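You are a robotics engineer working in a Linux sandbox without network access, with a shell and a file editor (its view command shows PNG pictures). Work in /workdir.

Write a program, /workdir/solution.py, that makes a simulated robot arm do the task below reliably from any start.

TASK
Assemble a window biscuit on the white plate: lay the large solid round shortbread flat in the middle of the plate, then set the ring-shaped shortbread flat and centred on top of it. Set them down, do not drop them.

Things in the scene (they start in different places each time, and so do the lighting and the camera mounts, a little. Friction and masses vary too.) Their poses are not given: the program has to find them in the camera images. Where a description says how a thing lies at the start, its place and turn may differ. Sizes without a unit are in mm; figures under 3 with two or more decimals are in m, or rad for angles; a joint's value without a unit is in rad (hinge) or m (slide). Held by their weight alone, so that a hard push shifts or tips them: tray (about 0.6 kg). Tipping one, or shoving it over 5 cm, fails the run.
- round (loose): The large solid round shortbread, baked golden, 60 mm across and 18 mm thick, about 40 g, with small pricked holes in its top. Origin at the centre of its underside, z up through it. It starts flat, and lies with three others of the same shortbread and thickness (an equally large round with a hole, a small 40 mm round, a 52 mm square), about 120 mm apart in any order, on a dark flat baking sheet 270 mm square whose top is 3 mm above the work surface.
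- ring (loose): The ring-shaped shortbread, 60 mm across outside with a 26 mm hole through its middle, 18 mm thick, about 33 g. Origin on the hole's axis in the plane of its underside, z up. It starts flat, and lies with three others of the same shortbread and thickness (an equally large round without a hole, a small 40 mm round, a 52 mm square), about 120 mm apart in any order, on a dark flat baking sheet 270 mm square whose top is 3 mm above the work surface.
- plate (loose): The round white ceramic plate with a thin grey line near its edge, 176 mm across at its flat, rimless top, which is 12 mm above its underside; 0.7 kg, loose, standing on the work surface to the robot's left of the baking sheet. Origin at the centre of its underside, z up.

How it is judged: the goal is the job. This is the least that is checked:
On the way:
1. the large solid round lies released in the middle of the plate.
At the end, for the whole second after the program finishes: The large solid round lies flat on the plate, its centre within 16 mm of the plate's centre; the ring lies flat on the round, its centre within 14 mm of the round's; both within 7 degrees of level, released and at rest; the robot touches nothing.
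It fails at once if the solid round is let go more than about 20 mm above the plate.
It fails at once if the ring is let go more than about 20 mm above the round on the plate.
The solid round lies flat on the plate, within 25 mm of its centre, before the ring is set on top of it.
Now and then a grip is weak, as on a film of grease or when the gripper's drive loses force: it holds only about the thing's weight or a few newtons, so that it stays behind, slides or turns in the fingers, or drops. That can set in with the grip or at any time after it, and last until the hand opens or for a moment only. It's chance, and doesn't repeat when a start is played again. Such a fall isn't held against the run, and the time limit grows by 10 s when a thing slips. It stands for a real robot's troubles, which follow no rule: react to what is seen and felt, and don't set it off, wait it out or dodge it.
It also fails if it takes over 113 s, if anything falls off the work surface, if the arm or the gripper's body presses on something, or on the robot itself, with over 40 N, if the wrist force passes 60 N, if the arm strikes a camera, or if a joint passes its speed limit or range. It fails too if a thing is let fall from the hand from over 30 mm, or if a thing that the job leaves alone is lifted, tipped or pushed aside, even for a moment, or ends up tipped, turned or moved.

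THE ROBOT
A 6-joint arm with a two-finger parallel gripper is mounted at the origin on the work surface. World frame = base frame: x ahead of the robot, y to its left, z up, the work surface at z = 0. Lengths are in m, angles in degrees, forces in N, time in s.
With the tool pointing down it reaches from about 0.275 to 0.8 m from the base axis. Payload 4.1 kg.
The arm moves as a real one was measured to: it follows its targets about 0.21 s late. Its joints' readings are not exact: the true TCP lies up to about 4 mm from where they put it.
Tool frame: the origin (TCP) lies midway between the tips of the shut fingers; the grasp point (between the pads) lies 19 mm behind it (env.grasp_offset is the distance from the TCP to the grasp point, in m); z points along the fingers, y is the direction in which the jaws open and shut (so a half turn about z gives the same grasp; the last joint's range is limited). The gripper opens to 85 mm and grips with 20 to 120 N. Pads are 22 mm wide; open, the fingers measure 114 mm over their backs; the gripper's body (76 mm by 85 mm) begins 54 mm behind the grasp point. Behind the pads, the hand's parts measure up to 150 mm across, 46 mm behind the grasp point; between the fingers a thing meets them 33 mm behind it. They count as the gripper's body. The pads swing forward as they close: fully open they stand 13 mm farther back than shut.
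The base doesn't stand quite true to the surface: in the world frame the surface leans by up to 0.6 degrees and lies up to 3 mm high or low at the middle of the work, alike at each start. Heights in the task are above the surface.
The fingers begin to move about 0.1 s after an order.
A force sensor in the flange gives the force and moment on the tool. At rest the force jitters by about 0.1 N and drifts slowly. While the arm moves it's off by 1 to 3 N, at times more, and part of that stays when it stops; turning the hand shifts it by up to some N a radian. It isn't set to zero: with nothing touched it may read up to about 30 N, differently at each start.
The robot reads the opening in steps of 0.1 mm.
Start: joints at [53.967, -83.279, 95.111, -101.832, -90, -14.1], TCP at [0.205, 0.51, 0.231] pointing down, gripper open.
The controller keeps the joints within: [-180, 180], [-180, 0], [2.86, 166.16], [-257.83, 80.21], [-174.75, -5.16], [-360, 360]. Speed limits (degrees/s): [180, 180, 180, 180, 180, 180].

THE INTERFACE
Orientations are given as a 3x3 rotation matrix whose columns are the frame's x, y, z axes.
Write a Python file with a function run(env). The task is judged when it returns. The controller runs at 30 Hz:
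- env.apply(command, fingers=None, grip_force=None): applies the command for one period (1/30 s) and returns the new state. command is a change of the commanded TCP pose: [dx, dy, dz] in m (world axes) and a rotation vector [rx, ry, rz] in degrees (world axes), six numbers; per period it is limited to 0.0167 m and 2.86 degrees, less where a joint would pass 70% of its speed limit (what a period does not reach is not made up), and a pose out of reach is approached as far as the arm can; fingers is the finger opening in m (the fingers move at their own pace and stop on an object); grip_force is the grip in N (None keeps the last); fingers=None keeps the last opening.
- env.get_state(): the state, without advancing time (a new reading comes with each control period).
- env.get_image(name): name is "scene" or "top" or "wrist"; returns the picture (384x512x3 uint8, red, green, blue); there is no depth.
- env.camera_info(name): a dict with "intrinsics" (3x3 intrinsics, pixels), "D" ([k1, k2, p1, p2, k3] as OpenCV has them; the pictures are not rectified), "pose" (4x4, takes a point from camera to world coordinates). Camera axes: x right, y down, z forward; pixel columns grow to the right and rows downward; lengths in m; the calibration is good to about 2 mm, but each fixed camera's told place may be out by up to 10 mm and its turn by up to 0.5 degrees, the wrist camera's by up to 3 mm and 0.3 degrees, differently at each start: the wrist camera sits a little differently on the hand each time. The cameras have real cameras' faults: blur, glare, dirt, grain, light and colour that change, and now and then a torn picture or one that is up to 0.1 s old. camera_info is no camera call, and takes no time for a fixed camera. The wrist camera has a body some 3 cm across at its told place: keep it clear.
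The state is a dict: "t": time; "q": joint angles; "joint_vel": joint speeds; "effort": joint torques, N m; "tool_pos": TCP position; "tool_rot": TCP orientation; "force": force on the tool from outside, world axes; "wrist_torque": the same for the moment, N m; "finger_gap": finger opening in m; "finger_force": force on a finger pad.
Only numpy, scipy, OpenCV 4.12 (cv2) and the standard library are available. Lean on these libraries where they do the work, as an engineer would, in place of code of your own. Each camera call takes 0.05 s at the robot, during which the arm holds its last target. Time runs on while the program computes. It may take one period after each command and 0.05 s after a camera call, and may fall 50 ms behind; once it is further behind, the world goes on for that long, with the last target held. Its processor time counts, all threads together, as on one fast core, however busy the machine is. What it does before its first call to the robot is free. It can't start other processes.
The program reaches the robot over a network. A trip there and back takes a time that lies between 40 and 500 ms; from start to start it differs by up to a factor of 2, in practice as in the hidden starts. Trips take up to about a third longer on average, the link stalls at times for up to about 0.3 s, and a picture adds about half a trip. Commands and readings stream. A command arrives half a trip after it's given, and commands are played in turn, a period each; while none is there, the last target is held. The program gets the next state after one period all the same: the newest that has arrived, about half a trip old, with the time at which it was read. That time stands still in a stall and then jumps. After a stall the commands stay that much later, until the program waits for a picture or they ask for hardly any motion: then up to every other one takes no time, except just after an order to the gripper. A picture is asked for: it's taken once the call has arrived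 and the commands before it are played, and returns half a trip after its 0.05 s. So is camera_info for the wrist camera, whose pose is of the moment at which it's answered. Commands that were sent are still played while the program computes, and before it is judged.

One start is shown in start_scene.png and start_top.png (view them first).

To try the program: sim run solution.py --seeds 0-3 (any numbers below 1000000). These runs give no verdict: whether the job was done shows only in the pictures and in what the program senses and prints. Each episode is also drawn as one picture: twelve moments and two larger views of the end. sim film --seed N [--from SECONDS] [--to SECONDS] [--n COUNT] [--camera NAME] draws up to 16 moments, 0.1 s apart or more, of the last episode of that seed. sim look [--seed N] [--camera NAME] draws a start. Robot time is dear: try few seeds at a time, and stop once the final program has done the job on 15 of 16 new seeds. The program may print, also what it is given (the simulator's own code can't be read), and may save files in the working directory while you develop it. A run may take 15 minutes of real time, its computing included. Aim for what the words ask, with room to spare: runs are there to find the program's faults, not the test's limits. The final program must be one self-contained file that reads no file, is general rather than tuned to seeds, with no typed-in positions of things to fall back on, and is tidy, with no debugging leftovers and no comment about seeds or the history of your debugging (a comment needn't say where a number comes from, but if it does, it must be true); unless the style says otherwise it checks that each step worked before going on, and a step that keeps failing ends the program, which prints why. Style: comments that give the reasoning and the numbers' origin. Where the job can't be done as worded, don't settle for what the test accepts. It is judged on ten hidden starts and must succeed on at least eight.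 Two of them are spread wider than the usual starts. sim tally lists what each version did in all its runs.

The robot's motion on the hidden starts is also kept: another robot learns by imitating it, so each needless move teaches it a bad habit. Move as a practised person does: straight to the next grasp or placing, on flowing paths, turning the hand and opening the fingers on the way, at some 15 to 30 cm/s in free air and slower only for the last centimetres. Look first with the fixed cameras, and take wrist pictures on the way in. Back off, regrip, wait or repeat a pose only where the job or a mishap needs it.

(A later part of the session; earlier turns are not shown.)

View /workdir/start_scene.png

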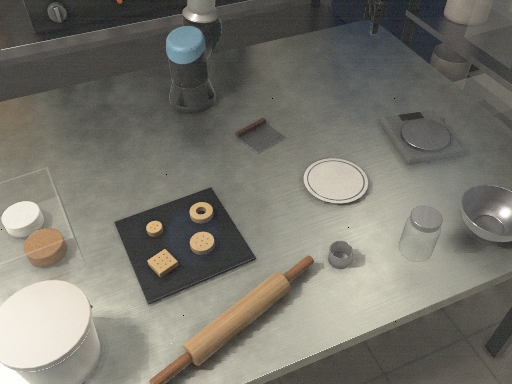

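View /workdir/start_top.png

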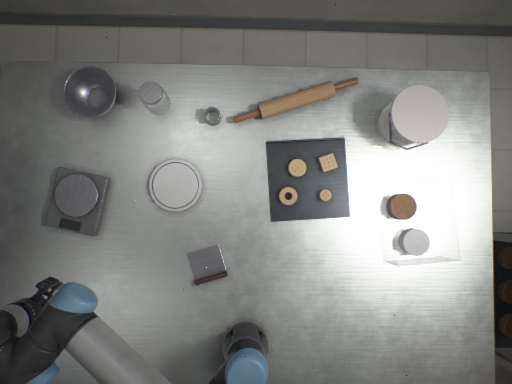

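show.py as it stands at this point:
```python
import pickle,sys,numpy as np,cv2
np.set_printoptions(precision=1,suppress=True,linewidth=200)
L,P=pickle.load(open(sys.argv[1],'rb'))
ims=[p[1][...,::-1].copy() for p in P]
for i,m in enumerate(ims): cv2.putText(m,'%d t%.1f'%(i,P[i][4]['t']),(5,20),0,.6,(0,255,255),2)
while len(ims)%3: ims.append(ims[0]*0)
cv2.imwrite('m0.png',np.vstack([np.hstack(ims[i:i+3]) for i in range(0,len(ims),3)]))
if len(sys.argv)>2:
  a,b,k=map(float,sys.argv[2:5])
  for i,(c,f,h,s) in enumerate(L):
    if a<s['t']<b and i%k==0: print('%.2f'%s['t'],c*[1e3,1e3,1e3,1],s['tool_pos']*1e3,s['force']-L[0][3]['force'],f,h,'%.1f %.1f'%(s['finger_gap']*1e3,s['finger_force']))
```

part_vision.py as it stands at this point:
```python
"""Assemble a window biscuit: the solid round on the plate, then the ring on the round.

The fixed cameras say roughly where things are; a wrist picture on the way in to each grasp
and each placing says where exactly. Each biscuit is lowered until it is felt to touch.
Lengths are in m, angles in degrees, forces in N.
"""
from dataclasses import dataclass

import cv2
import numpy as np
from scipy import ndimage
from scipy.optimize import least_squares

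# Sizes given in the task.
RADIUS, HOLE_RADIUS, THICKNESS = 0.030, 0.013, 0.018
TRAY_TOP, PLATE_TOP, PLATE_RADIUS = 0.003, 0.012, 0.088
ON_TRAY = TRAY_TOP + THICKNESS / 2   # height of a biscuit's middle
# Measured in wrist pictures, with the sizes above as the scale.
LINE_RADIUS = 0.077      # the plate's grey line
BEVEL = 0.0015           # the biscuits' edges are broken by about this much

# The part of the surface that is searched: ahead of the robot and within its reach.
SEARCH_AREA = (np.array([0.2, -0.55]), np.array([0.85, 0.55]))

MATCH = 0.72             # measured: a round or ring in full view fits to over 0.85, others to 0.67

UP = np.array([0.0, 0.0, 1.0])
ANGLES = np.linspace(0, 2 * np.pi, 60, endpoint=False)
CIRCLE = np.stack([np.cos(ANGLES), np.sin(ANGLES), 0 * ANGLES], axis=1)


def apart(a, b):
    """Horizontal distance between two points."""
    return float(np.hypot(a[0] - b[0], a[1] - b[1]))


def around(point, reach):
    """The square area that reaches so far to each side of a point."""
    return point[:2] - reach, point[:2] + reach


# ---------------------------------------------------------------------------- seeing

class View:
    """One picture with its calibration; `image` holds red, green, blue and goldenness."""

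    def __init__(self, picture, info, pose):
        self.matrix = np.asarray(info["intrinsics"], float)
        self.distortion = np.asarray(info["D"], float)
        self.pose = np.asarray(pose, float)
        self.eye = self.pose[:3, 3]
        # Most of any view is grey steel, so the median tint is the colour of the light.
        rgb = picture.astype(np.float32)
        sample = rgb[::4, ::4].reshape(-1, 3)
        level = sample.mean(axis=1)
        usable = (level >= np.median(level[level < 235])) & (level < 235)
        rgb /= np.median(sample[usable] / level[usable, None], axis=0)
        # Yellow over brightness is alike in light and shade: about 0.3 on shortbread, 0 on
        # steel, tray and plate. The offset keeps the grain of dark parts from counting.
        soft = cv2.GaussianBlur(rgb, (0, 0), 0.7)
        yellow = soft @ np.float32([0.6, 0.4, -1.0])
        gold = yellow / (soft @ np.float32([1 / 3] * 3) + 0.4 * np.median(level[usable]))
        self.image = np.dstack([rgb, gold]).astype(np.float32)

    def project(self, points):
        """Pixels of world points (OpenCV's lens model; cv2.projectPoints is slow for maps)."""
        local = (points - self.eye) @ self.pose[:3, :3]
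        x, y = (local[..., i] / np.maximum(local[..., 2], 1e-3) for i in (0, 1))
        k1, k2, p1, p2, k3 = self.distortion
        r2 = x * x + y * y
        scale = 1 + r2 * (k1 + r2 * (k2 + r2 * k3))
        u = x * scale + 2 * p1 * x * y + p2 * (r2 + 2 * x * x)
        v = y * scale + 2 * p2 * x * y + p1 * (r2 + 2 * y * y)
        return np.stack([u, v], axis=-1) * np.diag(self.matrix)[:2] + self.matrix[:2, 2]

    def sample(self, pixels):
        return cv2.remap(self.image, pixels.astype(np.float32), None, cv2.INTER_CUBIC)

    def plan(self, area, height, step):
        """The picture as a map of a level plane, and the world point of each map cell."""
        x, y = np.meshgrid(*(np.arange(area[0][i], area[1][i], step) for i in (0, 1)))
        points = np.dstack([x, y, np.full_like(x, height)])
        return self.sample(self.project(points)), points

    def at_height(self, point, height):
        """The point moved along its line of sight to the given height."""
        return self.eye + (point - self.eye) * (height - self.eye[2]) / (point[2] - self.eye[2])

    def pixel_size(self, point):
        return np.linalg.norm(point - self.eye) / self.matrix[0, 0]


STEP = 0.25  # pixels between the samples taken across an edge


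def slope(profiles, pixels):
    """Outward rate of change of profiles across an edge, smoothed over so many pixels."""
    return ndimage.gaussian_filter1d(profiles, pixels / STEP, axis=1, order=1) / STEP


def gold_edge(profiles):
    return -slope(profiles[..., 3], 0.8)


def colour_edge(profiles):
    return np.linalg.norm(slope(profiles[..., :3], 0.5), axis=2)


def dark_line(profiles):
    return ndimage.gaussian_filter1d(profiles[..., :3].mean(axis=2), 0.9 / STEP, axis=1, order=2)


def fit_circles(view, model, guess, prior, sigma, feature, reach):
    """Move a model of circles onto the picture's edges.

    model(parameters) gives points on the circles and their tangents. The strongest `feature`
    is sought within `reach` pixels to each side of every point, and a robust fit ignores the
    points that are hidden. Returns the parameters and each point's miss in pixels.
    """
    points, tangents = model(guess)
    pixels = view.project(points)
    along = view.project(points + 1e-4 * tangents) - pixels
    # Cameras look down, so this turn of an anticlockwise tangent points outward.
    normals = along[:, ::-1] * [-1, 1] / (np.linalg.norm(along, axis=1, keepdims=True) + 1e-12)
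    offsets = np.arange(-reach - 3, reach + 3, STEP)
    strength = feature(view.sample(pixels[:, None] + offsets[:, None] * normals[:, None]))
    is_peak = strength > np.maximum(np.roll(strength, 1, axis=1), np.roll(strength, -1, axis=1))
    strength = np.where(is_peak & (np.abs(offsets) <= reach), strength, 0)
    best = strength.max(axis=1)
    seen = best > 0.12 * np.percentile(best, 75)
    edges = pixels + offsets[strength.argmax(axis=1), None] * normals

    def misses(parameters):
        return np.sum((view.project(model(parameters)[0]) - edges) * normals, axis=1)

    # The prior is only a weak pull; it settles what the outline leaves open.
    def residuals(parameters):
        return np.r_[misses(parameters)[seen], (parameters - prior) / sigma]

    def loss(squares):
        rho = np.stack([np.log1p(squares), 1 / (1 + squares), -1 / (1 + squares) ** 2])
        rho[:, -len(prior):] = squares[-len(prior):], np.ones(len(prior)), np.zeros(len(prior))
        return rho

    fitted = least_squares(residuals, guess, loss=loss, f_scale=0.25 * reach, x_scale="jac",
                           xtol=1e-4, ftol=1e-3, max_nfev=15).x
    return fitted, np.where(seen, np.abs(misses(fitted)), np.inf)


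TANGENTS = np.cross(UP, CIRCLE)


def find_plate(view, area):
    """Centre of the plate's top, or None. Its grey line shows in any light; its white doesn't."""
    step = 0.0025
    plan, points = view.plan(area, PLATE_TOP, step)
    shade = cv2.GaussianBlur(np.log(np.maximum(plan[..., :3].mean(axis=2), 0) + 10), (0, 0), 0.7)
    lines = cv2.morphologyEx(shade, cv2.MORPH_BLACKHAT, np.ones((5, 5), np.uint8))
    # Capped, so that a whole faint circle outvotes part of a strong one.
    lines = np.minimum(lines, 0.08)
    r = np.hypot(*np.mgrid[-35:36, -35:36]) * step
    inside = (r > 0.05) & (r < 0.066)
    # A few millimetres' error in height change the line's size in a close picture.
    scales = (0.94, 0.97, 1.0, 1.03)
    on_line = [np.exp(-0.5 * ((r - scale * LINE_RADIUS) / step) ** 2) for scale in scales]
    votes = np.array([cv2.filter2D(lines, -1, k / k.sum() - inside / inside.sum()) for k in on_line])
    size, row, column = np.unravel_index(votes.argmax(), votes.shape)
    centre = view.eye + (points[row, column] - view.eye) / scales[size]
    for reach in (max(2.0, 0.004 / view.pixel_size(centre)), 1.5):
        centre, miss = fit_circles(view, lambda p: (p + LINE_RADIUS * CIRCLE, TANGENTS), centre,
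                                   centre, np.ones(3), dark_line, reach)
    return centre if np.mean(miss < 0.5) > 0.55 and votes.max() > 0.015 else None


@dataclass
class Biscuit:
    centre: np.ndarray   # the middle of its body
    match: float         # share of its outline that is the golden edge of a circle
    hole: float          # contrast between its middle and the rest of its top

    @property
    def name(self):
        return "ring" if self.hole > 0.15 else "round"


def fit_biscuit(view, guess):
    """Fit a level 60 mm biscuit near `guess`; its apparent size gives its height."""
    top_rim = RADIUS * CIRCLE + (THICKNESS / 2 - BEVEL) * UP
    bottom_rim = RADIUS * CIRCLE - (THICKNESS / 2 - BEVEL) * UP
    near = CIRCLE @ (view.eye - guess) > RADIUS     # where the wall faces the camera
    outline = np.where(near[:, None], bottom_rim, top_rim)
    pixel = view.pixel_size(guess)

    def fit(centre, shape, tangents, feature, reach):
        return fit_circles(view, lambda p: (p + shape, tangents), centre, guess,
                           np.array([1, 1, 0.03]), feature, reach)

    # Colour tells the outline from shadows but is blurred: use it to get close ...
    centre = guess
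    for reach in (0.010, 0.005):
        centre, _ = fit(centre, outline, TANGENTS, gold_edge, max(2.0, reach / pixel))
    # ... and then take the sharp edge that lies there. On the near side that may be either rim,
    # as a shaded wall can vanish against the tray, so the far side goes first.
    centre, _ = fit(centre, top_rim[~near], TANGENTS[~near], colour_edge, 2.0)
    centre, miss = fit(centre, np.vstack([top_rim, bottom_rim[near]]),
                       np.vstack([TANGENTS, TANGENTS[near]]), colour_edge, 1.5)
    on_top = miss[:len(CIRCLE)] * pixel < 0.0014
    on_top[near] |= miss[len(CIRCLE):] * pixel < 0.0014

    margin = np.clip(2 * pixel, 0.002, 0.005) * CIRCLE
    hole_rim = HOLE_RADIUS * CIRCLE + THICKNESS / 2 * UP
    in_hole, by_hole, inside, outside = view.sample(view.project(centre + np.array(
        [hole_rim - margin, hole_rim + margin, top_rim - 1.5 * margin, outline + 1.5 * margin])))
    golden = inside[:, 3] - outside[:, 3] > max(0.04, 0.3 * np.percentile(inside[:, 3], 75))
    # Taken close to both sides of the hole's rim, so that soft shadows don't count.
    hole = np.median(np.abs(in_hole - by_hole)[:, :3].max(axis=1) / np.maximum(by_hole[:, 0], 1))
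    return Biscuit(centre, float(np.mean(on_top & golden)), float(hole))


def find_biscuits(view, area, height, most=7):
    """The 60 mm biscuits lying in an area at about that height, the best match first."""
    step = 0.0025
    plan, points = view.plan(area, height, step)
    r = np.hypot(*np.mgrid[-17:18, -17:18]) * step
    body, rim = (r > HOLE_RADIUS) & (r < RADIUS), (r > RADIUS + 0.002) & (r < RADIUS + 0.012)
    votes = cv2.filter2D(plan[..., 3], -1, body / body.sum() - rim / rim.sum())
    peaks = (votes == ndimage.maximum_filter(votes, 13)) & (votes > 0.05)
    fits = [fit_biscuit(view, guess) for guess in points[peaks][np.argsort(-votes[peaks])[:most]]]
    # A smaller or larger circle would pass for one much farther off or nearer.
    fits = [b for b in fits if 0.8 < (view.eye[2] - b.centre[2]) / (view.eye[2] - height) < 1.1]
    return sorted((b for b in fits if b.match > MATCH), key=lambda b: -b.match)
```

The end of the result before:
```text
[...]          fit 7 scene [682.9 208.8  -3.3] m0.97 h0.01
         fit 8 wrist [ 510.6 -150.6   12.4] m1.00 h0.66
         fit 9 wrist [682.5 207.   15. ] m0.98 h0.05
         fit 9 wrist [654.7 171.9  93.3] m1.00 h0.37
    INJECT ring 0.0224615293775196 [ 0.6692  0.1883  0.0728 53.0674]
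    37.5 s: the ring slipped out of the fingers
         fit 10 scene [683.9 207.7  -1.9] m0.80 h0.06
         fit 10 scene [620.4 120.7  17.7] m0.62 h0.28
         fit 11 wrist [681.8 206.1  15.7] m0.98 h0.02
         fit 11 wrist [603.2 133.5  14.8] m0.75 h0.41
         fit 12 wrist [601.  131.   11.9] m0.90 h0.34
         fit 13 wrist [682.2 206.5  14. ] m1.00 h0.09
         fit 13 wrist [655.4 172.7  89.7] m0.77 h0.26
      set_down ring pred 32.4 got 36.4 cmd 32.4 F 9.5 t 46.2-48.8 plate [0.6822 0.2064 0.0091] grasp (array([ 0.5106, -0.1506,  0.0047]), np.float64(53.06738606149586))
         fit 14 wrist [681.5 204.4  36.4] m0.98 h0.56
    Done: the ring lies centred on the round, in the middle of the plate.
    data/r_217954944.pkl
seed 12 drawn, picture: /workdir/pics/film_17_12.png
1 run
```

```bash
cd /workdir; cat > show2.py <<'E'
import pickle,sys,numpy as np,cv2
o=[]
for a in sys.argv[1:]:
    f,ii=a.split(':'); L,P=pickle.load(open(f'data/r_{f}.pkl','rb'))
    for i in ii.split(','):
        m=P[int(i)][1][...,::-1].copy(); cv2.putText(m,f[-4:]+':'+i,(5,20),0,.6,(0,255,255),2); o.append(m)
while len(o)%3: o.append(o[0]*0)
cv2.imwrite('m0.png',np.vstack([np.hstack(o[i:i+3]) for i in range(0,len(o),3)]))
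E
python3 show.py data/r_217954944.pkl 46 50 2;python3 show.py data/r_217954944.pkl 6.5 9 2; python3 show2.py 217852377:7,8,10 217954944:5,10,11,12,13,14
```

View /workdir/m0.png

```text
46.23 [655.3 170.7  85.   53.1] [655.2 170.6  85. ] [-0.9  0.2 -0.4] 0.0 ring 57.6 28.0
46.28 [655.5 171.   84.8  53.1] [655.2 170.6  85. ] [-0.8  0.5 -0.2] 0.0 ring 57.6 28.0
46.33 [656.5 172.2  84.   53.1] [655.2 170.6  85. ] [-0.4  0.2 -0.1] 0.0 ring 57.6 28.0
46.44 [658.8 175.1  82.3  53.1] [655.2 170.6  85. ] [-0.8  0.5 -0.2] 0.0 ring 57.6 28.0
46.48 [662.7 179.8  79.4  53.1] [655.2 170.6  85. ] [-0.7  0.5 -0.5] 0.0 ring 57.6 28.0
46.57 [667.7 186.   75.5  53.1] [655.2 170.6  85. ] [-0.5  0.3 -0.4] 0.0 ring 57.6 28.0
46.62 [672.9 192.6  70.5  53.1] [655.2 170.6  85. ] [-0.6  0.4 -0.2] 0.0 ring 57.6 28.0
46.71 [677.4 198.1  64.8  53.1] [655.2 170.6  85. ] [-0.4 -0.1 -0.3] 0.0 ring 57.6 28.0
46.77 [680.5 201.9  58.6  53.1] [655.2 170.6  85. ] [-0.8  0.3 -0.4] 0.0 ring 57.6 28.0
46.83 [682.1 203.9  52.7  53.1] [655.3 170.7  84.9] [-0.6  0.5 -0.7] 0.0 ring 57.6 28.0
46.91 [682.7 204.6  48.   53.1] [655.6 171.1  84.7] [-0.9  0.5 -0.1] 0.0 ring 57.6 28.0
46.97 [682.7 204.7  44.8  53.1] [656.2 171.8  84.3] [-1.3  0.3 -0.3] 0.0 ring 57.6 28.0
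47.04 [682.7 204.7  43.2  53.1] [658. 174.  83.] [-1.5  0.2 -0.7] 0.0 ring 57.6 28.0
47.09 [682.7 204.7  42.5  53.1] [660.  176.3  81.6] [-1.1  0.4 -0.2] 0.0 ring 57.6 28.0
47.09 [682.7 204.7  42.4  53.1] [660.  176.3  81.6] [-1.1  0.4 -0.2] 0.0 ring 57.6 28.0
47.23 [682.7 204.7  41.9  53.1] [668.2 186.3  74.8] [-1.   1.3  0.3] 0.0 ring 57.6 28.0
47.29 [682.7 204.7  41.2  53.1] [671.8 190.8  70.9] [-0.7  2.3 -0.8] 0.0 ring 57.6 28.0
47.35 [682.7 204.7  40.8  53.1] [674.8 194.6  67. ] [0.2 1.6 0.2] 0.0 ring 57.6 28.0
47.42 [682.7 204.7  40.6  53.1] [677.9 198.5  61.7] [-0.7  1.8  0.1] 0.0 ring 57.6 28.0
47.50 [682.7 204.7  40.5  53.1] [679.9 201.2  56.7] [ 0.1  0.9 -0.6] 0.0 ring 57.6 28.0
47.58 [682.7 204.7  40.4  53.1] [681.2 202.8  52.9] [-0.6  0.3  0.4] 0.0 ring 57.6 28.0
47.64 [682.7 204.7  40.4  53.1] [681.9 203.6  49.9] [-0.   0.7  0.6] 0.0 ring 57.6 28.0
47.70 [682.7 204.7  40.4  53.1] [682.2 204.1  47.5] [-1.   0.7  0.1] 0.0 ring 57.6 28.0
47.77 [682.7 204.7  40.4  53.1] [682.4 204.4  45.2] [-0.7  0.6  0.3] 0.0 ring 57.6 28.0
47.84 [682.7 204.7  40.4  53.1] [682.5 204.5  43.9] [-1.1  0.5 -0.3] 0.0 ring 57.6 28.0
47.91 [682.7 204.7  40.4  53.1] [682.6 204.6  42.9] [-0.9  1.1  0.2] 0.0 ring 57.6 28.0
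47.97 [682.7 204.7  38.7  53.1] [682.7 204.6  42.2] [-0.9  0.7  0.1] 0.0 ring 57.6 28.0
48.04 [682.7 204.7  37.   53.1] [682.7 204.7  41.5] [-0.8  1.1 -0.3] 0.0 ring 57.6 28.0
48.10 [682.7 204.7  35.4  53.1] [682.7 204.7  41.1] [-0.2  1.3  0.4] 0.0 ring 57.6 28.0
48.16 [682.7 204.7  34.1  53.1] [682.7 204.7  40.9] [-0.6  0.7  0. ] 0.0 ring 57.6 28.0
48.23 [682.7 204.7  33.3  53.1] [682.7 204.7  40.6] [-0.8  1.2 -0.1] 0.0 ring 57.6 28.0
48.31 [682.7 204.7  32.9  53.1] [682.7 204.7  40.5] [-0.5  1.   0.4] 0.0 ring 57.6 28.0
48.37 [682.7 204.7  32.7  53.1] [682.7 204.7  40.4] [-0.6  0.9 -0.2] 0.0 ring 57.6 28.0
48.43 [682.7 204.7  32.5  53.1] [682.7 204.7  40.4] [-0.8  0.9  0.2] 0.0 ring 57.6 28.0
48.51 [682.7 204.7  32.5  53.1] [682.7 204.7  40.2] [-0.9  0.8  0.5] 0.0 ring 57.6 28.0
48.57 [682.7 204.7  32.4  53.1] [682.7 204.7  39.9] [-0.6  1.1  0.5] 0.0 ring 57.6 28.0
48.63 [682.7 204.7  32.4  53.1] [682.8 204.7  39.1] [-0.6  1.6  0.8] 0.0 ring 57.6 28.0
48.66 [682.7 204.7  32.4  53.1] [682.8 204.7  38.8] [-0.8  1.   0.1] 0.0 ring 57.6 28.0
48.73 [682.7 204.7  32.4  53.1] [682.7 204.7  37.6] [0.1 1.  1.1] 0.0 ring 57.6 28.0
48.83 [682.7 204.7  32.4  53.1] [683.  204.8  36.1] [-2.4  0.8 10.6] 0.078 None 57.6 29.1
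48.90 [682.7 204.7  32.4  53.1] [683.3 204.8  35.6] [-1.5  0.9 12.5] 0.078 None 57.6 29.4
48.97 [682.7 204.7  32.4  53.1] [683.4 204.8  35.1] [-1.5  1.6 12.3] 0.078 None 57.6 29.4
49.01 [682.7 204.7  32.4  53.1] [683.4 204.8  34.8] [-1.5  1.3 13.3] 0.078 None 57.6 29.6
49.06 [682.7 204.7  32.4  53.1] [683.4 204.8  34.5] [-1.4  0.8 13.1] 0.078 None 57.6 29.7
49.17 [682.7 204.7  32.8  53.1] [683.5 204.8  34.1] [-0.5  1.1 12.4] 0.078 None 57.6 29.8
49.24 [682.7 204.7  34.6  53.1] [683.5 204.8  34. ] [-1.3  1.7 13.6] 0.078 None 57.6 29.9
49.31 [682.7 204.7  38.5  53.1] [683.5 204.8  33.9] [-1.2  1.3 13.9] 0.078 None 57.6 29.9
49.37 [682.7 204.7  45.   53.1] [683.5 204.8  33.9] [-1.4  1.4 14. ] 0.078 None 57.6 29.9
49.43 [682.7 204.7  53.7  53.1] [683.4 204.8  33.7] [0.1 1.3 1.2] 0.078 None 60.0 0.0
49.48 [682.7 204.7  63.7  53.1] [682.9 204.7  32.9] [-0.8  0.9 -0.3] 0.078 None 65.8 0.0
49.58 [682.7 204.7  73.7  53.1] [682.7 204.7  32.4] [-0.1  0.8 -0.1] 0.078 None 77.7 0.0
49.64 [682.7 204.7  82.3  53.1] [682.7 204.7  32.4] [-0.4  1.3 -0. ] 0.078 None 78.0 0.0
49.71 [682.7 204.7  88.8  53.1] [682.7 204.7  32.4] [-0.4  1.   0.1] 0.078 None 78.0 0.0
49.76 [682.7 204.7  92.8  53.1] [682.7 204.7  32.5] [-0.5  1.2  0.1] 0.078 None 78.0 0.0
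49.84 [682.7 204.7  94.5  53.1] [682.7 204.7  33.3] [-0.5  1.4 -0.4] 0.078 None 78.0 0.0
49.89 [682.7 204.7  95.   53.1] [682.6 204.7  34.6] [-0.4  0.9 -1.2] 0.078 None 78.0 0.0
49.97 [682.7 204.7  95.   53.1] [682.6 204.7  38.3] [-1.1  0.4 -0.4] 0.078 None 78.0 0.0
6.57 [659.3 -34.3   3.   68.1] [660.3 -33.3  44.3] [-1.5  0.1 -0.4] 0.078 None 78.0 0.0
6.63 [659.3 -34.3   3.   68.1] [659.9 -33.7  35.7] [-0.2 -0.   0.6] 0.078 None 78.0 0.0
6.70 [659.3 -34.3   3.   68.1] [659.7 -34.   27.9] [-0.9  0.4  0.6] 0.0 None 78.0 0.0
6.77 [659.3 -34.3   3.   68.1] [659.5 -34.2  21.3] [-0.1  0.5  1.1] 0.0 None 78.0 0.0
6.83 [659.3 -34.3   3.   68.1] [659.4 -34.2  16.4] [-0.7  0.5 -0.2] 0.0 None 78.0 0.0
6.85 [659.3 -34.3   3.   68.1] [659.4 -34.3  14.6] [-0.2  1.2 -0.1] 0.0 None 78.0 0.0
6.96 [659.3 -34.3   3.   68.1] [659.3 -34.3   8.7] [0.5 1.4 0.2] 0.0 None 78.0 0.0
7.03 [659.3 -34.3   3.   68.1] [659.3 -34.3   6.4] [0.2 0.9 0.3] 0.0 None 78.0 0.0
7.09 [659.3 -34.3   3.   68.1] [659.3 -34.3   4.9] [0.5 0.7 0.3] 0.0 None 78.0 0.0
7.16 [659.3 -34.3   3.   68.1] [659.3 -34.3   4.1] [-0.6  0.4 -0.1] 0.0 None 78.0 0.0
7.18 [659.3 -34.3   3.   68.1] [659.3 -34.3   3.9] [-0.6  0.4  0.4] 0.0 None 78.0 0.0
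7.25 [659.3 -34.3   3.   68.1] [659.3 -34.3   3.5] [-0.4  0.3  0.6] 0.0 None 73.5 0.0
7.36 [659.3 -34.3   3.   68.1] [659.4 -34.3   3.3] [-1.9  0.9  6.2] 0.0 None 59.1 20.5
7.42 [659.3 -34.3   3.2  68.1] [659.5 -34.4   3.4] [-1.6  0.5  4.2] 0.0 round 59.0 21.6
7.49 [659.3 -34.3   4.5  68.1] [659.5 -34.4   3.4] [-1.7  0.4  4.4] 0.0 round 59.0 21.7
7.57 [659.3 -34.3   8.2  68.1] [659.5 -34.4   3.3] [0.  0.2 1.3] 0.0 round 59.0 21.8
7.62 [659.3 -34.3  15.2  68.1] [659.4 -34.4   3.2] [-0.2  0.4  0.2] 0.0 round 59.7 6.1
7.70 [659.3 -34.3  25.5  68.1] [659.3 -34.3   3.1] [-0.3  0.1  0.4] 0.0 round 59.9 1.5
7.77 [659.3 -34.3  38.2  68.1] [659.3 -34.3   3.1] [-0.5  0.1  0.2] 0.0 round 59.9 1.3
7.83 [659.4 -33.5  51.4  68.1] [659.3 -34.3   3.1] [-0.4  0.2  0.3] 0.0 round 59.9 1.3
7.89 [659.5 -30.5  63.1  68.1] [659.3 -34.3   3.1] [-0.6  0.3  0.1] 0.0 round 59.9 1.3
7.96 [659.8 -23.6  72.   68.1] [659.3 -34.3   3.1] [-0.8  0.1 -0.1] 0.0 round 59.9 1.3
8.02 [660.4 -12.2  77.6  68.1] [659.3 -34.3   3.2] [-0.3 -0.1 -0. ] 0.0 round 59.9 1.3
8.09 [661.1   2.9  80.3  68.1] [659.3 -34.3   3.9] [-0.8  0.3 -0.3] 0.0 round 59.9 1.2
8.16 [662.   20.4  81.3  68.1] [659.2 -34.3   5.7] [-0.8  0.6 -1.1] 0.0 round 59.9 1.0
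8.23 [662.9  38.6  81.8  68.1] [659.2 -34.3  10.3] [ 0.   1.8 -1.8] 0.0 round 59.9 0.7
8.30 [663.7  56.8  82.3  68.1] [659.2 -34.3  17.1] [-0.8 -0.6 -1.4] 0.0 round 57.3 0.0
8.40 [665.   82.6  82.7  68.1] [659.4 -34.1  31.6] [-0.5  0.  -0.1] 0.078 None 42.1 0.0
8.47 [665.5  93.3  82.7  68.1] [659.6 -33.1  42.7] [ 0.1  0.7 -0.6] 0.078 None 31.7 0.0
8.53 [665.7  97.8  82.7  68.1] [659.9 -30.4  53.5] [-1.  -0.6 -0.6] 0.078 None 20.9 0.0
8.56 [665.7  97.8  82.7  68.1] [660.  -28.7  57.2] [-1.5 -0.4  0.6] 0.078 None 17.0 0.0
```

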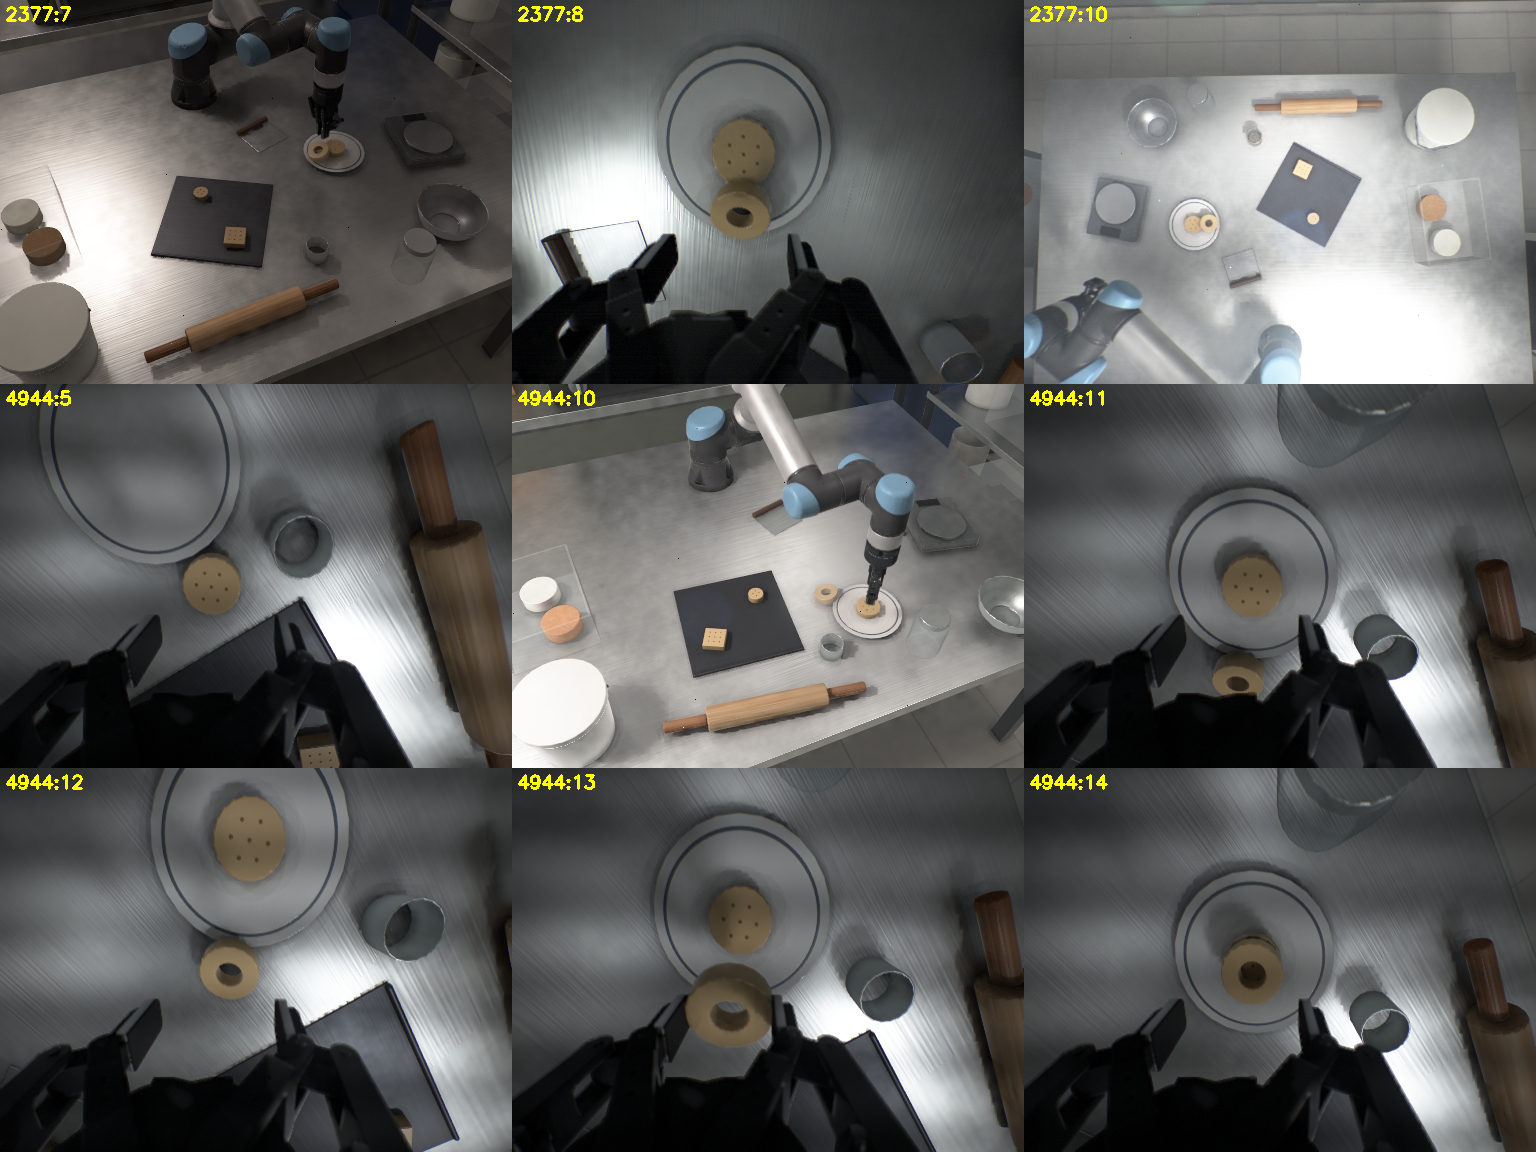

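```bash
cd /workdir; python3 - <<'E'
s=open('part_vision.py').read()
a=s.index('@dataclass\nclass Biscuit')
new='''@dataclass
class Biscuit:
    centre: np.ndarray   # the middle of its body
    tilt: np.ndarray     # rotation vector, in rad, that takes a level biscuit to this one
    match: float         # share of its outline that is the golden edge of a circle
    score: float         # share of both rims that lies on an edge; this tells tilts apart
    hole: float          # contrast between its middle and the rest of its top

    @property
    def name(self):
        return "ring" if self.hole > 0.15 else "round"


def turned(points, rotation_vector):
    return points @ cv2.Rodrigues(np.asarray(rotation_vector, float))[0].T


TOP_RIM = RADIUS * CIRCLE + (THICKNESS / 2 - BEVEL) * UP
BOTTOM_RIM = RADIUS * CIRCLE - (THICKNESS / 2 - BEVEL) * UP
HOLE_RIM = HOLE_RADIUS * CIRCLE + THICKNESS / 2 * UP


def fit_biscuit(view, guess, tilt=np.zeros(3)):
    """Fit a 60 mm biscuit near `guess`; its apparent size gives its height.

    A level one stays level; any other tilt is a first guess and is refined.
    """
    near = turned(CIRCLE, tilt) @ (view.eye - guess) > RADIUS   # the wall faces the camera here
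    outline = np.where(near[:, None], BOTTOM_RIM, TOP_RIM)
    pixel = view.pixel_size(guess)

    def fit(start, shape, tangents, feature, reach, free=3):
        def model(parameters):
            pose = np.r_[parameters, start[free:]]
            return pose[:3] + turned(shape, pose[3:]), turned(tangents, pose[3:])

        fitted, miss = fit_circles(view, model, start[:free], np.r_[guess, tilt][:free],
                                   np.array([1, 1, 0.03, 0.3, 0.3])[:free], feature, reach)
        return np.r_[fitted, start[free:]], miss * pixel

    # Colour tells the outline from shadows but is blurred: use it to get close ...
    pose = np.r_[guess, tilt]
    for reach in (0.010, 0.005):
        pose, _ = fit(pose, outline, TANGENTS, gold_edge, max(2.0, reach / pixel))
    # ... and then take the sharp edge that lies there. On the near side that may be either rim,
    # as a shaded wall can vanish against the tray, so the far side goes first.
    pose, _ = fit(pose, TOP_RIM[~near], TANGENTS[~near], colour_edge, 2.0)
    rims = np.vstack([TOP_RIM, BOTTOM_RIM[near]]), np.vstack([TANGENTS, TANGENTS[near]])
    for reach, free in ((2.5, 5), (1.5, 5)) if tilt.any() else ((1.5, 3),):
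        pose, miss = fit(pose, *rims, colour_edge, reach, free)
    on_edge = miss[:len(CIRCLE)] < 0.0014
    on_edge[near] |= miss[len(CIRCLE):] < 0.0014

    margin = np.clip(2 * pixel, 0.002, 0.005) * CIRCLE
    spots = np.array([HOLE_RIM - margin, HOLE_RIM + margin, TOP_RIM - 1.5 * margin, outline + 1.5 * margin])
    in_hole, by_hole, inside, outside = view.sample(view.project(pose[:3] + turned(spots, pose[3:])))
    golden = inside[:, 3] - outside[:, 3] > max(0.04, 0.3 * np.percentile(inside[:, 3], 75))
    match = np.mean(on_edge & golden)
    # Taken close to both sides of the hole's rim, so that soft shadows don't count.
    hole = np.median(np.abs(in_hole - by_hole)[:, :3].max(axis=1) / np.maximum(by_hole[:, 0], 1))
    return Biscuit(pose[:3], pose[3:], match, match + np.mean(miss < 0.5 * pixel), hole)


def fit_leaning(view, guess, tilt_axes):
    """The level fit, unless a tilt about one of the axes explains the picture clearly better."""
    level = fit_biscuit(view, guess)
    if level.score > 1.7:
        return level
    # One that leans on another biscuit or on the plate's edge is tilted by 10 to 30 degrees.
    tilted = max((fit_biscuit(view, guess, np.radians(20) * axis) for axis in tilt_axes),
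                 key=lambda biscuit: biscuit.score)
    return tilted if tilted.score > level.score + 0.15 else level


def find_biscuits(view, area, height, most=7, leaning=False):
    """The 60 mm biscuits in an area at about that height, the best match first."""
    step = 0.0025
    plan, points = view.plan(area, height, step)
    r = np.hypot(*np.mgrid[-17:18, -17:18]) * step
    body, rim = (r > HOLE_RADIUS) & (r < RADIUS), (r > RADIUS + 0.002) & (r < RADIUS + 0.012)
    votes = cv2.filter2D(plan[..., 3], -1, body / body.sum() - rim / rim.sum())
    peaks = (votes == ndimage.maximum_filter(votes, 13)) & (votes > 0.05)
    fits = [fit_leaning(view, guess, CIRCLE[::10]) if leaning else fit_biscuit(view, guess)
            for guess in points[peaks][np.argsort(-votes[peaks])[:most]]]
    # A smaller or larger circle would pass for one much farther off or nearer.
    fits = [b for b in fits if 0.8 < (view.eye[2] - b.centre[2]) / (view.eye[2] - height) < 1.1]
    return sorted((b for b in fits if b.match > MATCH), key=lambda b: -b.match)
'''
open('part_vision.py','w').write(s[:a]+new)
E
cat > t5.py <<'E'
import part_vision as pv
from part_vision import *
pv.MATCH=.55
import pickle,glob,sys,time
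def d(b): return '%s z%.0f m%.2f s%.2f h%.2f t%.0f@%.0f'%(b.name,b.centre[2]*1e3,b.match,b.score,b.hole,np.degrees(np.linalg.norm(b.tilt)),np.degrees(np.arctan2(b.tilt[1],b.tilt[0])))
for f in sorted(glob.glob('data/r_*'))[::-1][:int(sys.argv[1])]:
    L,P=pickle.load(open(f,'rb')); print(f)
    for i,(c,im,info,pose,st) in enumerate(P):
        t=time.process_time()
        v=View(im,info,pose); area=around(st['tool_pos'],.15) if c=='wrist' else SEARCH_AREA; o=''
        if c=='wrist' and st['finger_gap']<.065:
            y=st['tool_rot'][:,1]*[1,1,0]; bs=[fit_leaning(v,st['tool_pos']+.0075*UP,[y,-y])]; o='HELD'
        else: bs=find_biscuits(v,area,.015,leaning=True)
        print('  ',i,c,o,' | '.join(map(d,bs)),'(%.1fs)'%(time.process_time()-t))
E
python3 t5.py 20
```

```text
data/r_217954944.pkl
   0 top  round z1 m1.00 s1.91 h0.01 t0@0 | ring z4 m1.00 s1.89 h0.81 t0@0 | round z6 m0.63 s1.17 h0.11 t34@101 (1.1s)
   1 wrist  round z9 m1.00 s1.80 h0.03 t0@0 (0.7s)
   2 scene  ring z3 m1.00 s1.91 h0.68 t0@0 | round z-5 m1.00 s1.94 h0.01 t0@0 | round z7 m0.58 s1.02 h0.01 t23@-57 (1.1s)
   3 wrist  round z9 m1.00 s1.82 h0.02 t0@0 (0.7s)
   4 scene  ring z4 m1.00 s1.92 h0.68 t0@0 | round z4 m0.85 s1.56 h0.01 t0@0 | round z7 m0.58 s1.03 h0.01 t22@-56 (1.4s)
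   5 wrist  round z5 m1.00 s1.77 h0.02 t0@0 (0.1s)
   6 wrist HELD round z94 m1.00 s1.66 h0.03 t0@0 (0.1s)
   7 scene  round z1 m0.97 s1.84 h0.01 t0@0 | ring z7 m0.90 s1.75 h0.64 t0@0 | round z6 m0.58 s1.02 h0.02 t23@-56 (1.1s)
   8 wrist  ring z12 m1.00 s1.80 h0.66 t0@0 (0.5s)
   9 wrist HELD ring z93 m1.00 s1.66 h0.37 t0@0 (0.1s)
   10 scene  ring z7 m0.97 s1.84 h0.34 t14@-47 | round z-1 m0.80 s1.61 h0.06 t0@0 | round z8 m0.58 s1.01 h0.01 t22@-57 (1.5s)
   11 wrist  round z16 m0.98 s1.77 h0.02 t0@0 | ring z15 m0.73 s1.20 h0.57 t17@-50 (0.2s)
   12 wrist  round z13 m1.00 s1.78 h0.03 t0@0 | ring z14 m0.90 s1.63 h0.27 t2@114 (0.2s)
   13 wrist HELD ring z92 m0.98 s1.56 h0.42 t13@-31 (0.1s)
   14 wrist  ring z36 m0.98 s1.74 h0.57 t0@0 (0.0s)
data/r_217852377.pkl
   0 top  round z7 m1.00 s1.97 h0.01 t0@0 | ring z18 m1.00 s2.00 h0.60 t0@0 (1.1s)
   1 wrist  round z9 m1.00 s1.78 h0.01 t0@0 | ring z8 m1.00 s1.79 h0.61 t0@0 (0.5s)
   2 scene  ring z8 m1.00 s1.92 h0.67 t0@0 | round z7 m0.97 s1.85 h0.01 t0@0 | round z4 m0.60 s1.12 h0.02 t22@-54 (1.1s)
   3 wrist  round z4 m0.97 s1.66 h0.02 t0@0 (0.4s)
   4 wrist HELD round z93 m0.98 s1.67 h0.05 t0@0 (0.1s)
   5 scene  ring z12 m1.00 s1.90 h0.65 t0@0 | round z18 m0.97 s1.86 h0.01 t0@0 | round z-2 m0.65 s1.17 h0.04 t22@-52 (1.1s)
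   6 wrist  ring z9 m1.00 s1.88 h0.66 t0@0 (0.5s)
   7 scene  round z18 m0.77 s1.46 h0.04 t0@0 | round z5 m0.65 s1.17 h0.02 t22@-54 (1.5s)
   8 wrist  ring z25 m0.85 s1.55 h0.49 t20@-3 | round z12 m0.85 s1.48 h0.04 t0@0 (0.4s)
   9 top   (1.7s)
   10 top  round z33 m0.65 s1.29 h0.02 t12@113 | ring z24 m0.57 s1.19 h0.49 t0@0 (1.5s)
   11 scene  round z17 m0.75 s1.38 h0.02 t0@0 | round z3 m0.65 s1.20 h0.02 t22@-54 (1.5s)
data/r_217566980.pkl
   0 top  ring z4 m1.00 s1.94 h0.71 t0@0 | round z5 m0.90 s1.76 h0.02 t0@0 (1.1s)
   1 wrist  round z8 m1.00 s1.92 h0.01 t0@0 | ring z12 m1.00 s1.75 h0.56 t0@0 (0.8s)
   2 wrist HELD round z92 m1.00 s1.71 h0.03 t0@0 (0.0s)
   3 scene  round z17 m1.00 s1.90 h0.02 t0@0 | ring z10 m0.90 s1.70 h0.61 t0@0 | round z15 m0.60 s1.00 h0.03 t0@0 (1.0s)
   4 wrist  ring z10 m1.00 s1.94 h0.63 t0@0 (0.4s)
   5 wrist  round z11 m0.58 s0.90 h0.01 t25@-54 (0.5s)
   6 scene  ring z10 m1.00 s1.97 h0.64 t0@0 | round z18 m0.98 s1.83 h0.02 t0@0 | round z3 m0.67 s1.12 h0.04 t22@149 (0.9s)
   7 scene  ring z11 m1.00 s1.82 h0.63 t0@0 | round z18 m1.00 s1.90 h0.03 t0@0 | round z19 m0.58 s0.97 h0.03 t0@0 (0.9s)
   8 wrist  ring z10 m1.00 s1.92 h0.64 t0@0 (0.7s)
   9 wrist HELD ring z92 m1.00 s1.51 h0.50 t0@0 (0.1s)
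   10 wrist  ring z34 m0.98 s1.77 h0.55 t0@0 (0.0s)
data/r_217513216.pkl
   0 top  ring z15 m1.00 s1.97 h0.78 t0@0 | round z6 m0.90 s1.80 h0.03 t0@0 (0.8s)
   1 wrist  round z9 m1.00 s1.93 h0.02 t0@0 | ring z12 m1.00 s1.80 h0.58 t0@0 (0.9s)
   2 wrist HELD round z92 m1.00 s1.70 h0.09 t0@0 (0.1s)
   3 scene  ring z18 m0.95 s1.88 h0.65 t1@-92 | round z26 m0.95 s1.78 h0.01 t0@0 (1.0s)
   4 wrist  ring z11 m1.00 s1.93 h0.61 t0@0 (0.2s)
   5 wrist HELD ring z93 m0.97 s1.63 h0.20 t0@0 (0.1s)
   6 wrist  ring z34 m1.00 s1.80 h0.34 t0@0 (0.0s)
data/r_217510076.pkl
   0 top  ring z12 m1.00 s1.80 h0.68 t0@0 | round z9 m0.98 s1.86 h0.02 t0@0 (1.2s)
   1 wrist  round z9 m0.98 s1.78 h0.01 t0@0 | ring z9 m0.78 s1.29 h0.61 t0@0 (0.7s)
   2 wrist HELD round z92 m1.00 s1.66 h0.02 t0@0 (0.1s)
   3 scene  round z9 m1.00 s1.90 h0.01 t0@0 | ring z6 m0.93 s1.82 h0.64 t0@0 | round z1 m0.62 s1.09 h0.03 t10@-26 (1.3s)
   4 wrist  ring z11 m1.00 s1.73 h0.67 t0@0 (0.3s)
   5 wrist HELD ring z92 m1.00 s1.66 h0.45 t0@0 (0.2s)
   6 wrist  ring z37 m0.97 s1.66 h0.53 t0@0 (0.3s)
data/r_217507552.pkl
   0 top  round z10 m1.00 s2.00 h0.01 t0@0 | ring z6 m1.00 s1.86 h0.78 t0@0 (1.4s)
   1 wrist  round z11 m1.00 s1.93 h0.01 t0@0 | ring z9 m1.00 s1.79 h0.56 t0@0 | round z7 m0.60 s0.89 h0.01 t21@130 (0.4s)
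   2 wrist HELD round z91 m0.95 s1.41 h0.12 t0@0 (0.1s)
   3 scene  round z35 m0.88 s1.75 h0.01 t0@0 | ring z12 m0.87 s1.69 h0.60 t0@0 | round z6 m0.60 s1.05 h0.02 t26@-177 (1.6s)
   4 top  round z40 m0.68 s1.37 h0.01 t0@0 (1.6s)
   5 wrist  ring z10 m1.00 s1.95 h0.55 t0@0 (0.4s)
   6 wrist HELD ring z91 m0.87 s1.37 h0.23 t0@0 (0.1s)
   7 wrist  ring z33 m0.92 s1.50 h0.39 t0@0 (0.3s)
data/r_217485705.pkl
   0 top  round z12 m1.00 s1.87 h0.01 t0@0 | ring z7 m1.00 s1.89 h0.70 t0@0 (1.1s)
   1 wrist  round z6 m1.00 s1.82 h0.02 t0@0 | round z4 m0.65 s1.02 h0.02 t17@60 (0.7s)
   2 wrist HELD round z90 m1.00 s1.65 h0.06 t0@0 (0.1s)
   3 wrist HELD round z90 m1.00 s1.64 h0.06 t0@0 (0.1s)
   4 wrist HELD round z90 m1.00 s1.59 h0.06 t0@0 (0.1s)
   5 wrist  round z8 m0.93 s1.60 h0.12 t0@0 | round z28 m0.62 s1.04 h0.02 t21@1 (1.6s)
   6 wrist  round z7 m0.93 s1.80 h0.02 t1@111 | ring z9 m0.92 s1.74 h0.65 t0@0 (0.8s)
   7 wrist HELD round z92 m1.00 s1.61 h0.04 t0@0 (0.1s)
   8 scene  ring z9 m1.00 s1.79 h0.65 t0@0 | round z24 m0.95 s1.85 h0.02 t0@0 | round z14 m0.60 s1.05 h0.02 t20@-144 (0.9s)
   9 wrist  ring z7 m1.00 s1.92 h0.66 t0@0 (0.5s)
   10 wrist HELD ring z90 m1.00 s1.66 h0.25 t0@0 (0.1s)
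   11 wrist  ring z31 m0.93 s1.64 h0.47 t0@0 (0.2s)
data/r_217464147.pkl
   0 top  ring z13 m1.00 s2.00 h0.76 t10@-147 | round z24 m0.93 s1.72 h0.01 t0@0 | round z57 m0.65 s1.38 h0.01 t23@-59 (1.4s)
   1 wrist  round z12 m0.98 s1.81 h0.01 t0@0 | ring z14 m0.93 s1.75 h0.46 t2@152 (1.0s)
   2 wrist HELD round z92 m1.00 s1.51 h0.01 t0@0 (0.1s)
   3 scene  ring z11 m0.88 s1.76 h0.66 t0@0 | round z22 m0.88 s1.69 h0.01 t0@0 | round z3 m0.57 s1.02 h0.02 t22@-40 | ring z9 m0.57 s1.01 h0.19 t24@-154 (1.1s)
   4 top  ring z1 m0.77 s1.61 h0.79 t11@-156 | round z37 m0.72 s1.40 h0.02 t0@0 | round z60 m0.65 s1.41 h0.01 t24@-29 (1.6s)
   5 wrist  ring z13 m1.00 s1.88 h0.50 t0@0 (0.2s)
   6 wrist HELD ring z93 m0.95 s1.45 h0.17 t0@0 (0.1s)
   7 wrist  ring z37 m0.98 s1.67 h0.40 t0@0 (0.2s)
data/r_217462039.pkl
   0 top  ring z17 m1.00 s1.99 h0.77 t0@0 | round z10 m0.98 s1.85 h0.01 t0@0 | round z-2 m0.57 s1.00 h0.02 t18@3 (1.1s)
   1 wrist  round z8 m1.00 s1.89 h0.02 t0@0 | ring z11 m0.63 s1.24 h0.66 t0@0 (1.4s)
   2 wrist HELD round z91 m0.92 s1.42 h0.13 t0@0 (0.1s)
   3 scene  ring z16 m0.92 s1.76 h0.75 t0@0 | round z23 m0.92 s1.65 h0.03 t0@0 (1.5s)
   4 top  round z39 m0.78 s1.46 h0.01 t16@45 | round z15 m0.58 s1.03 h0.09 t28@35 (1.4s)
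   5 wrist  ring z8 m1.00 s1.96 h0.64 t0@0 (0.3s)
   6 wrist HELD ring z91 m0.95 s1.53 h0.25 t0@0 (0.1s)
   7 wrist  ring z33 m0.93 s1.64 h0.46 t0@0 (0.2s)
data/r_217461569.pkl
   0 top  round z13 m1.00 s2.00 h0.03 t0@0 | ring z14 m1.00 s2.00 h0.81 t0@0 (0.9s)
   1 wrist  round z10 m1.00 s1.70 h0.05 t0@0 | ring z11 m1.00 s1.78 h0.63 t0@0 (0.8s)
   2 wrist HELD round z97 m0.97 s1.54 h0.10 t0@0 (0.1s)
   3 scene  ring z1 m1.00 s1.74 h0.58 t0@0 | round z13 m0.88 s1.59 h0.01 t0@0 | round z-1 m0.57 s0.95 h0.02 t0@0 (1.4s)
   4 top  round z35 m0.62 s1.14 h0.02 t0@0 (1.5s)
   5 wrist  ring z11 m1.00 s1.82 h0.64 t0@0 (0.7s)
   6 wrist HELD ring z93 m0.98 s1.51 h0.19 t0@0 (0.1s)
   7 wrist  ring z34 m1.00 s1.58 h0.44 t0@0 (0.5s)
data/r_217365008.pkl
   0 top  ring z17 m1.00 s1.98 h0.78 t0@0 | round z11 m1.00 s1.86 h0.01 t0@0 (1.1s)
   1 wrist  round z15 m0.92 s1.75 h0.00 t0@0 | ring z11 m0.85 s1.55 h0.51 t0@0 | round z5 m0.57 s0.82 h0.00 t0@0 (0.5s)
   2 wrist HELD round z92 m0.95 s1.59 h0.08 t0@0 (0.1s)
   3 scene  round z25 m1.00 s1.76 h0.04 t0@0 | ring z21 m0.98 s1.80 h0.64 t0@0 | round z13 m0.75 s1.24 h0.04 t15@5 (1.1s)
   4 wrist  ring z13 m1.00 s1.92 h0.57 t0@0 (0.3s)
   5 wrist HELD ring z92 m0.95 s1.55 h0.26 t0@0 (0.1s)
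   6 wrist  ring z33 m0.98 s1.53 h0.40 t0@0 (0.3s)
data/r_217364250.pkl
   0 top  round z1 m1.00 s1.97 h0.01 t0@0 | ring z6 m1.00 s1.84 h0.70 t0@0 (1.1s)
   1 wrist  ring z10 m1.00 s1.93 h0.53 t0@0 | round z10 m0.90 s1.77 h0.06 t0@0 (0.7s)
   2 wrist HELD round z92 m1.00 s1.65 h0.06 t0@0 (0.1s)
   3 scene  ring z-0 m1.00 s1.83 h0.66 t0@0 | round z7 m0.98 s1.78 h0.01 t0@0 | round z8 m0.58 s1.06 h0.04 t23@-43 (1.1s)
   4 wrist  ring z11 m0.92 s1.72 h0.61 t0@0 (0.5s)
   5 wrist HELD ring z92 m0.97 s1.52 h0.18 t0@0 (0.1s)
   6 wrist  ring z35 m0.97 s1.66 h0.46 t0@0 (0.2s)
data/r_217360523.pkl
   0 top  round z19 m1.00 s1.82 h0.02 t0@0 | ring z25 m1.00 s1.99 h0.74 t14@-151 (1.3s)
   1 wrist  round z8 m1.00 s1.92 h0.01 t0@0 (0.8s)
   2 wrist HELD round z92 m1.00 s1.73 h0.01 t0@0 (0.0s)
   3 scene  round z13 m0.98 s1.85 h0.01 t0@0 | ring z12 m0.88 s1.73 h0.63 t0@0 | round z3 m0.67 s1.14 h0.03 t8@6 (1.1s)
   4 wrist  ring z12 m1.00 s1.92 h0.49 t0@0 (0.3s)
   5 wrist HELD ring z92 m0.95 s1.59 h0.21 t0@0 (0.1s)
   6 wrist  ring z34 m1.00 s1.83 h0.37 t0@0 (0.0s)
```

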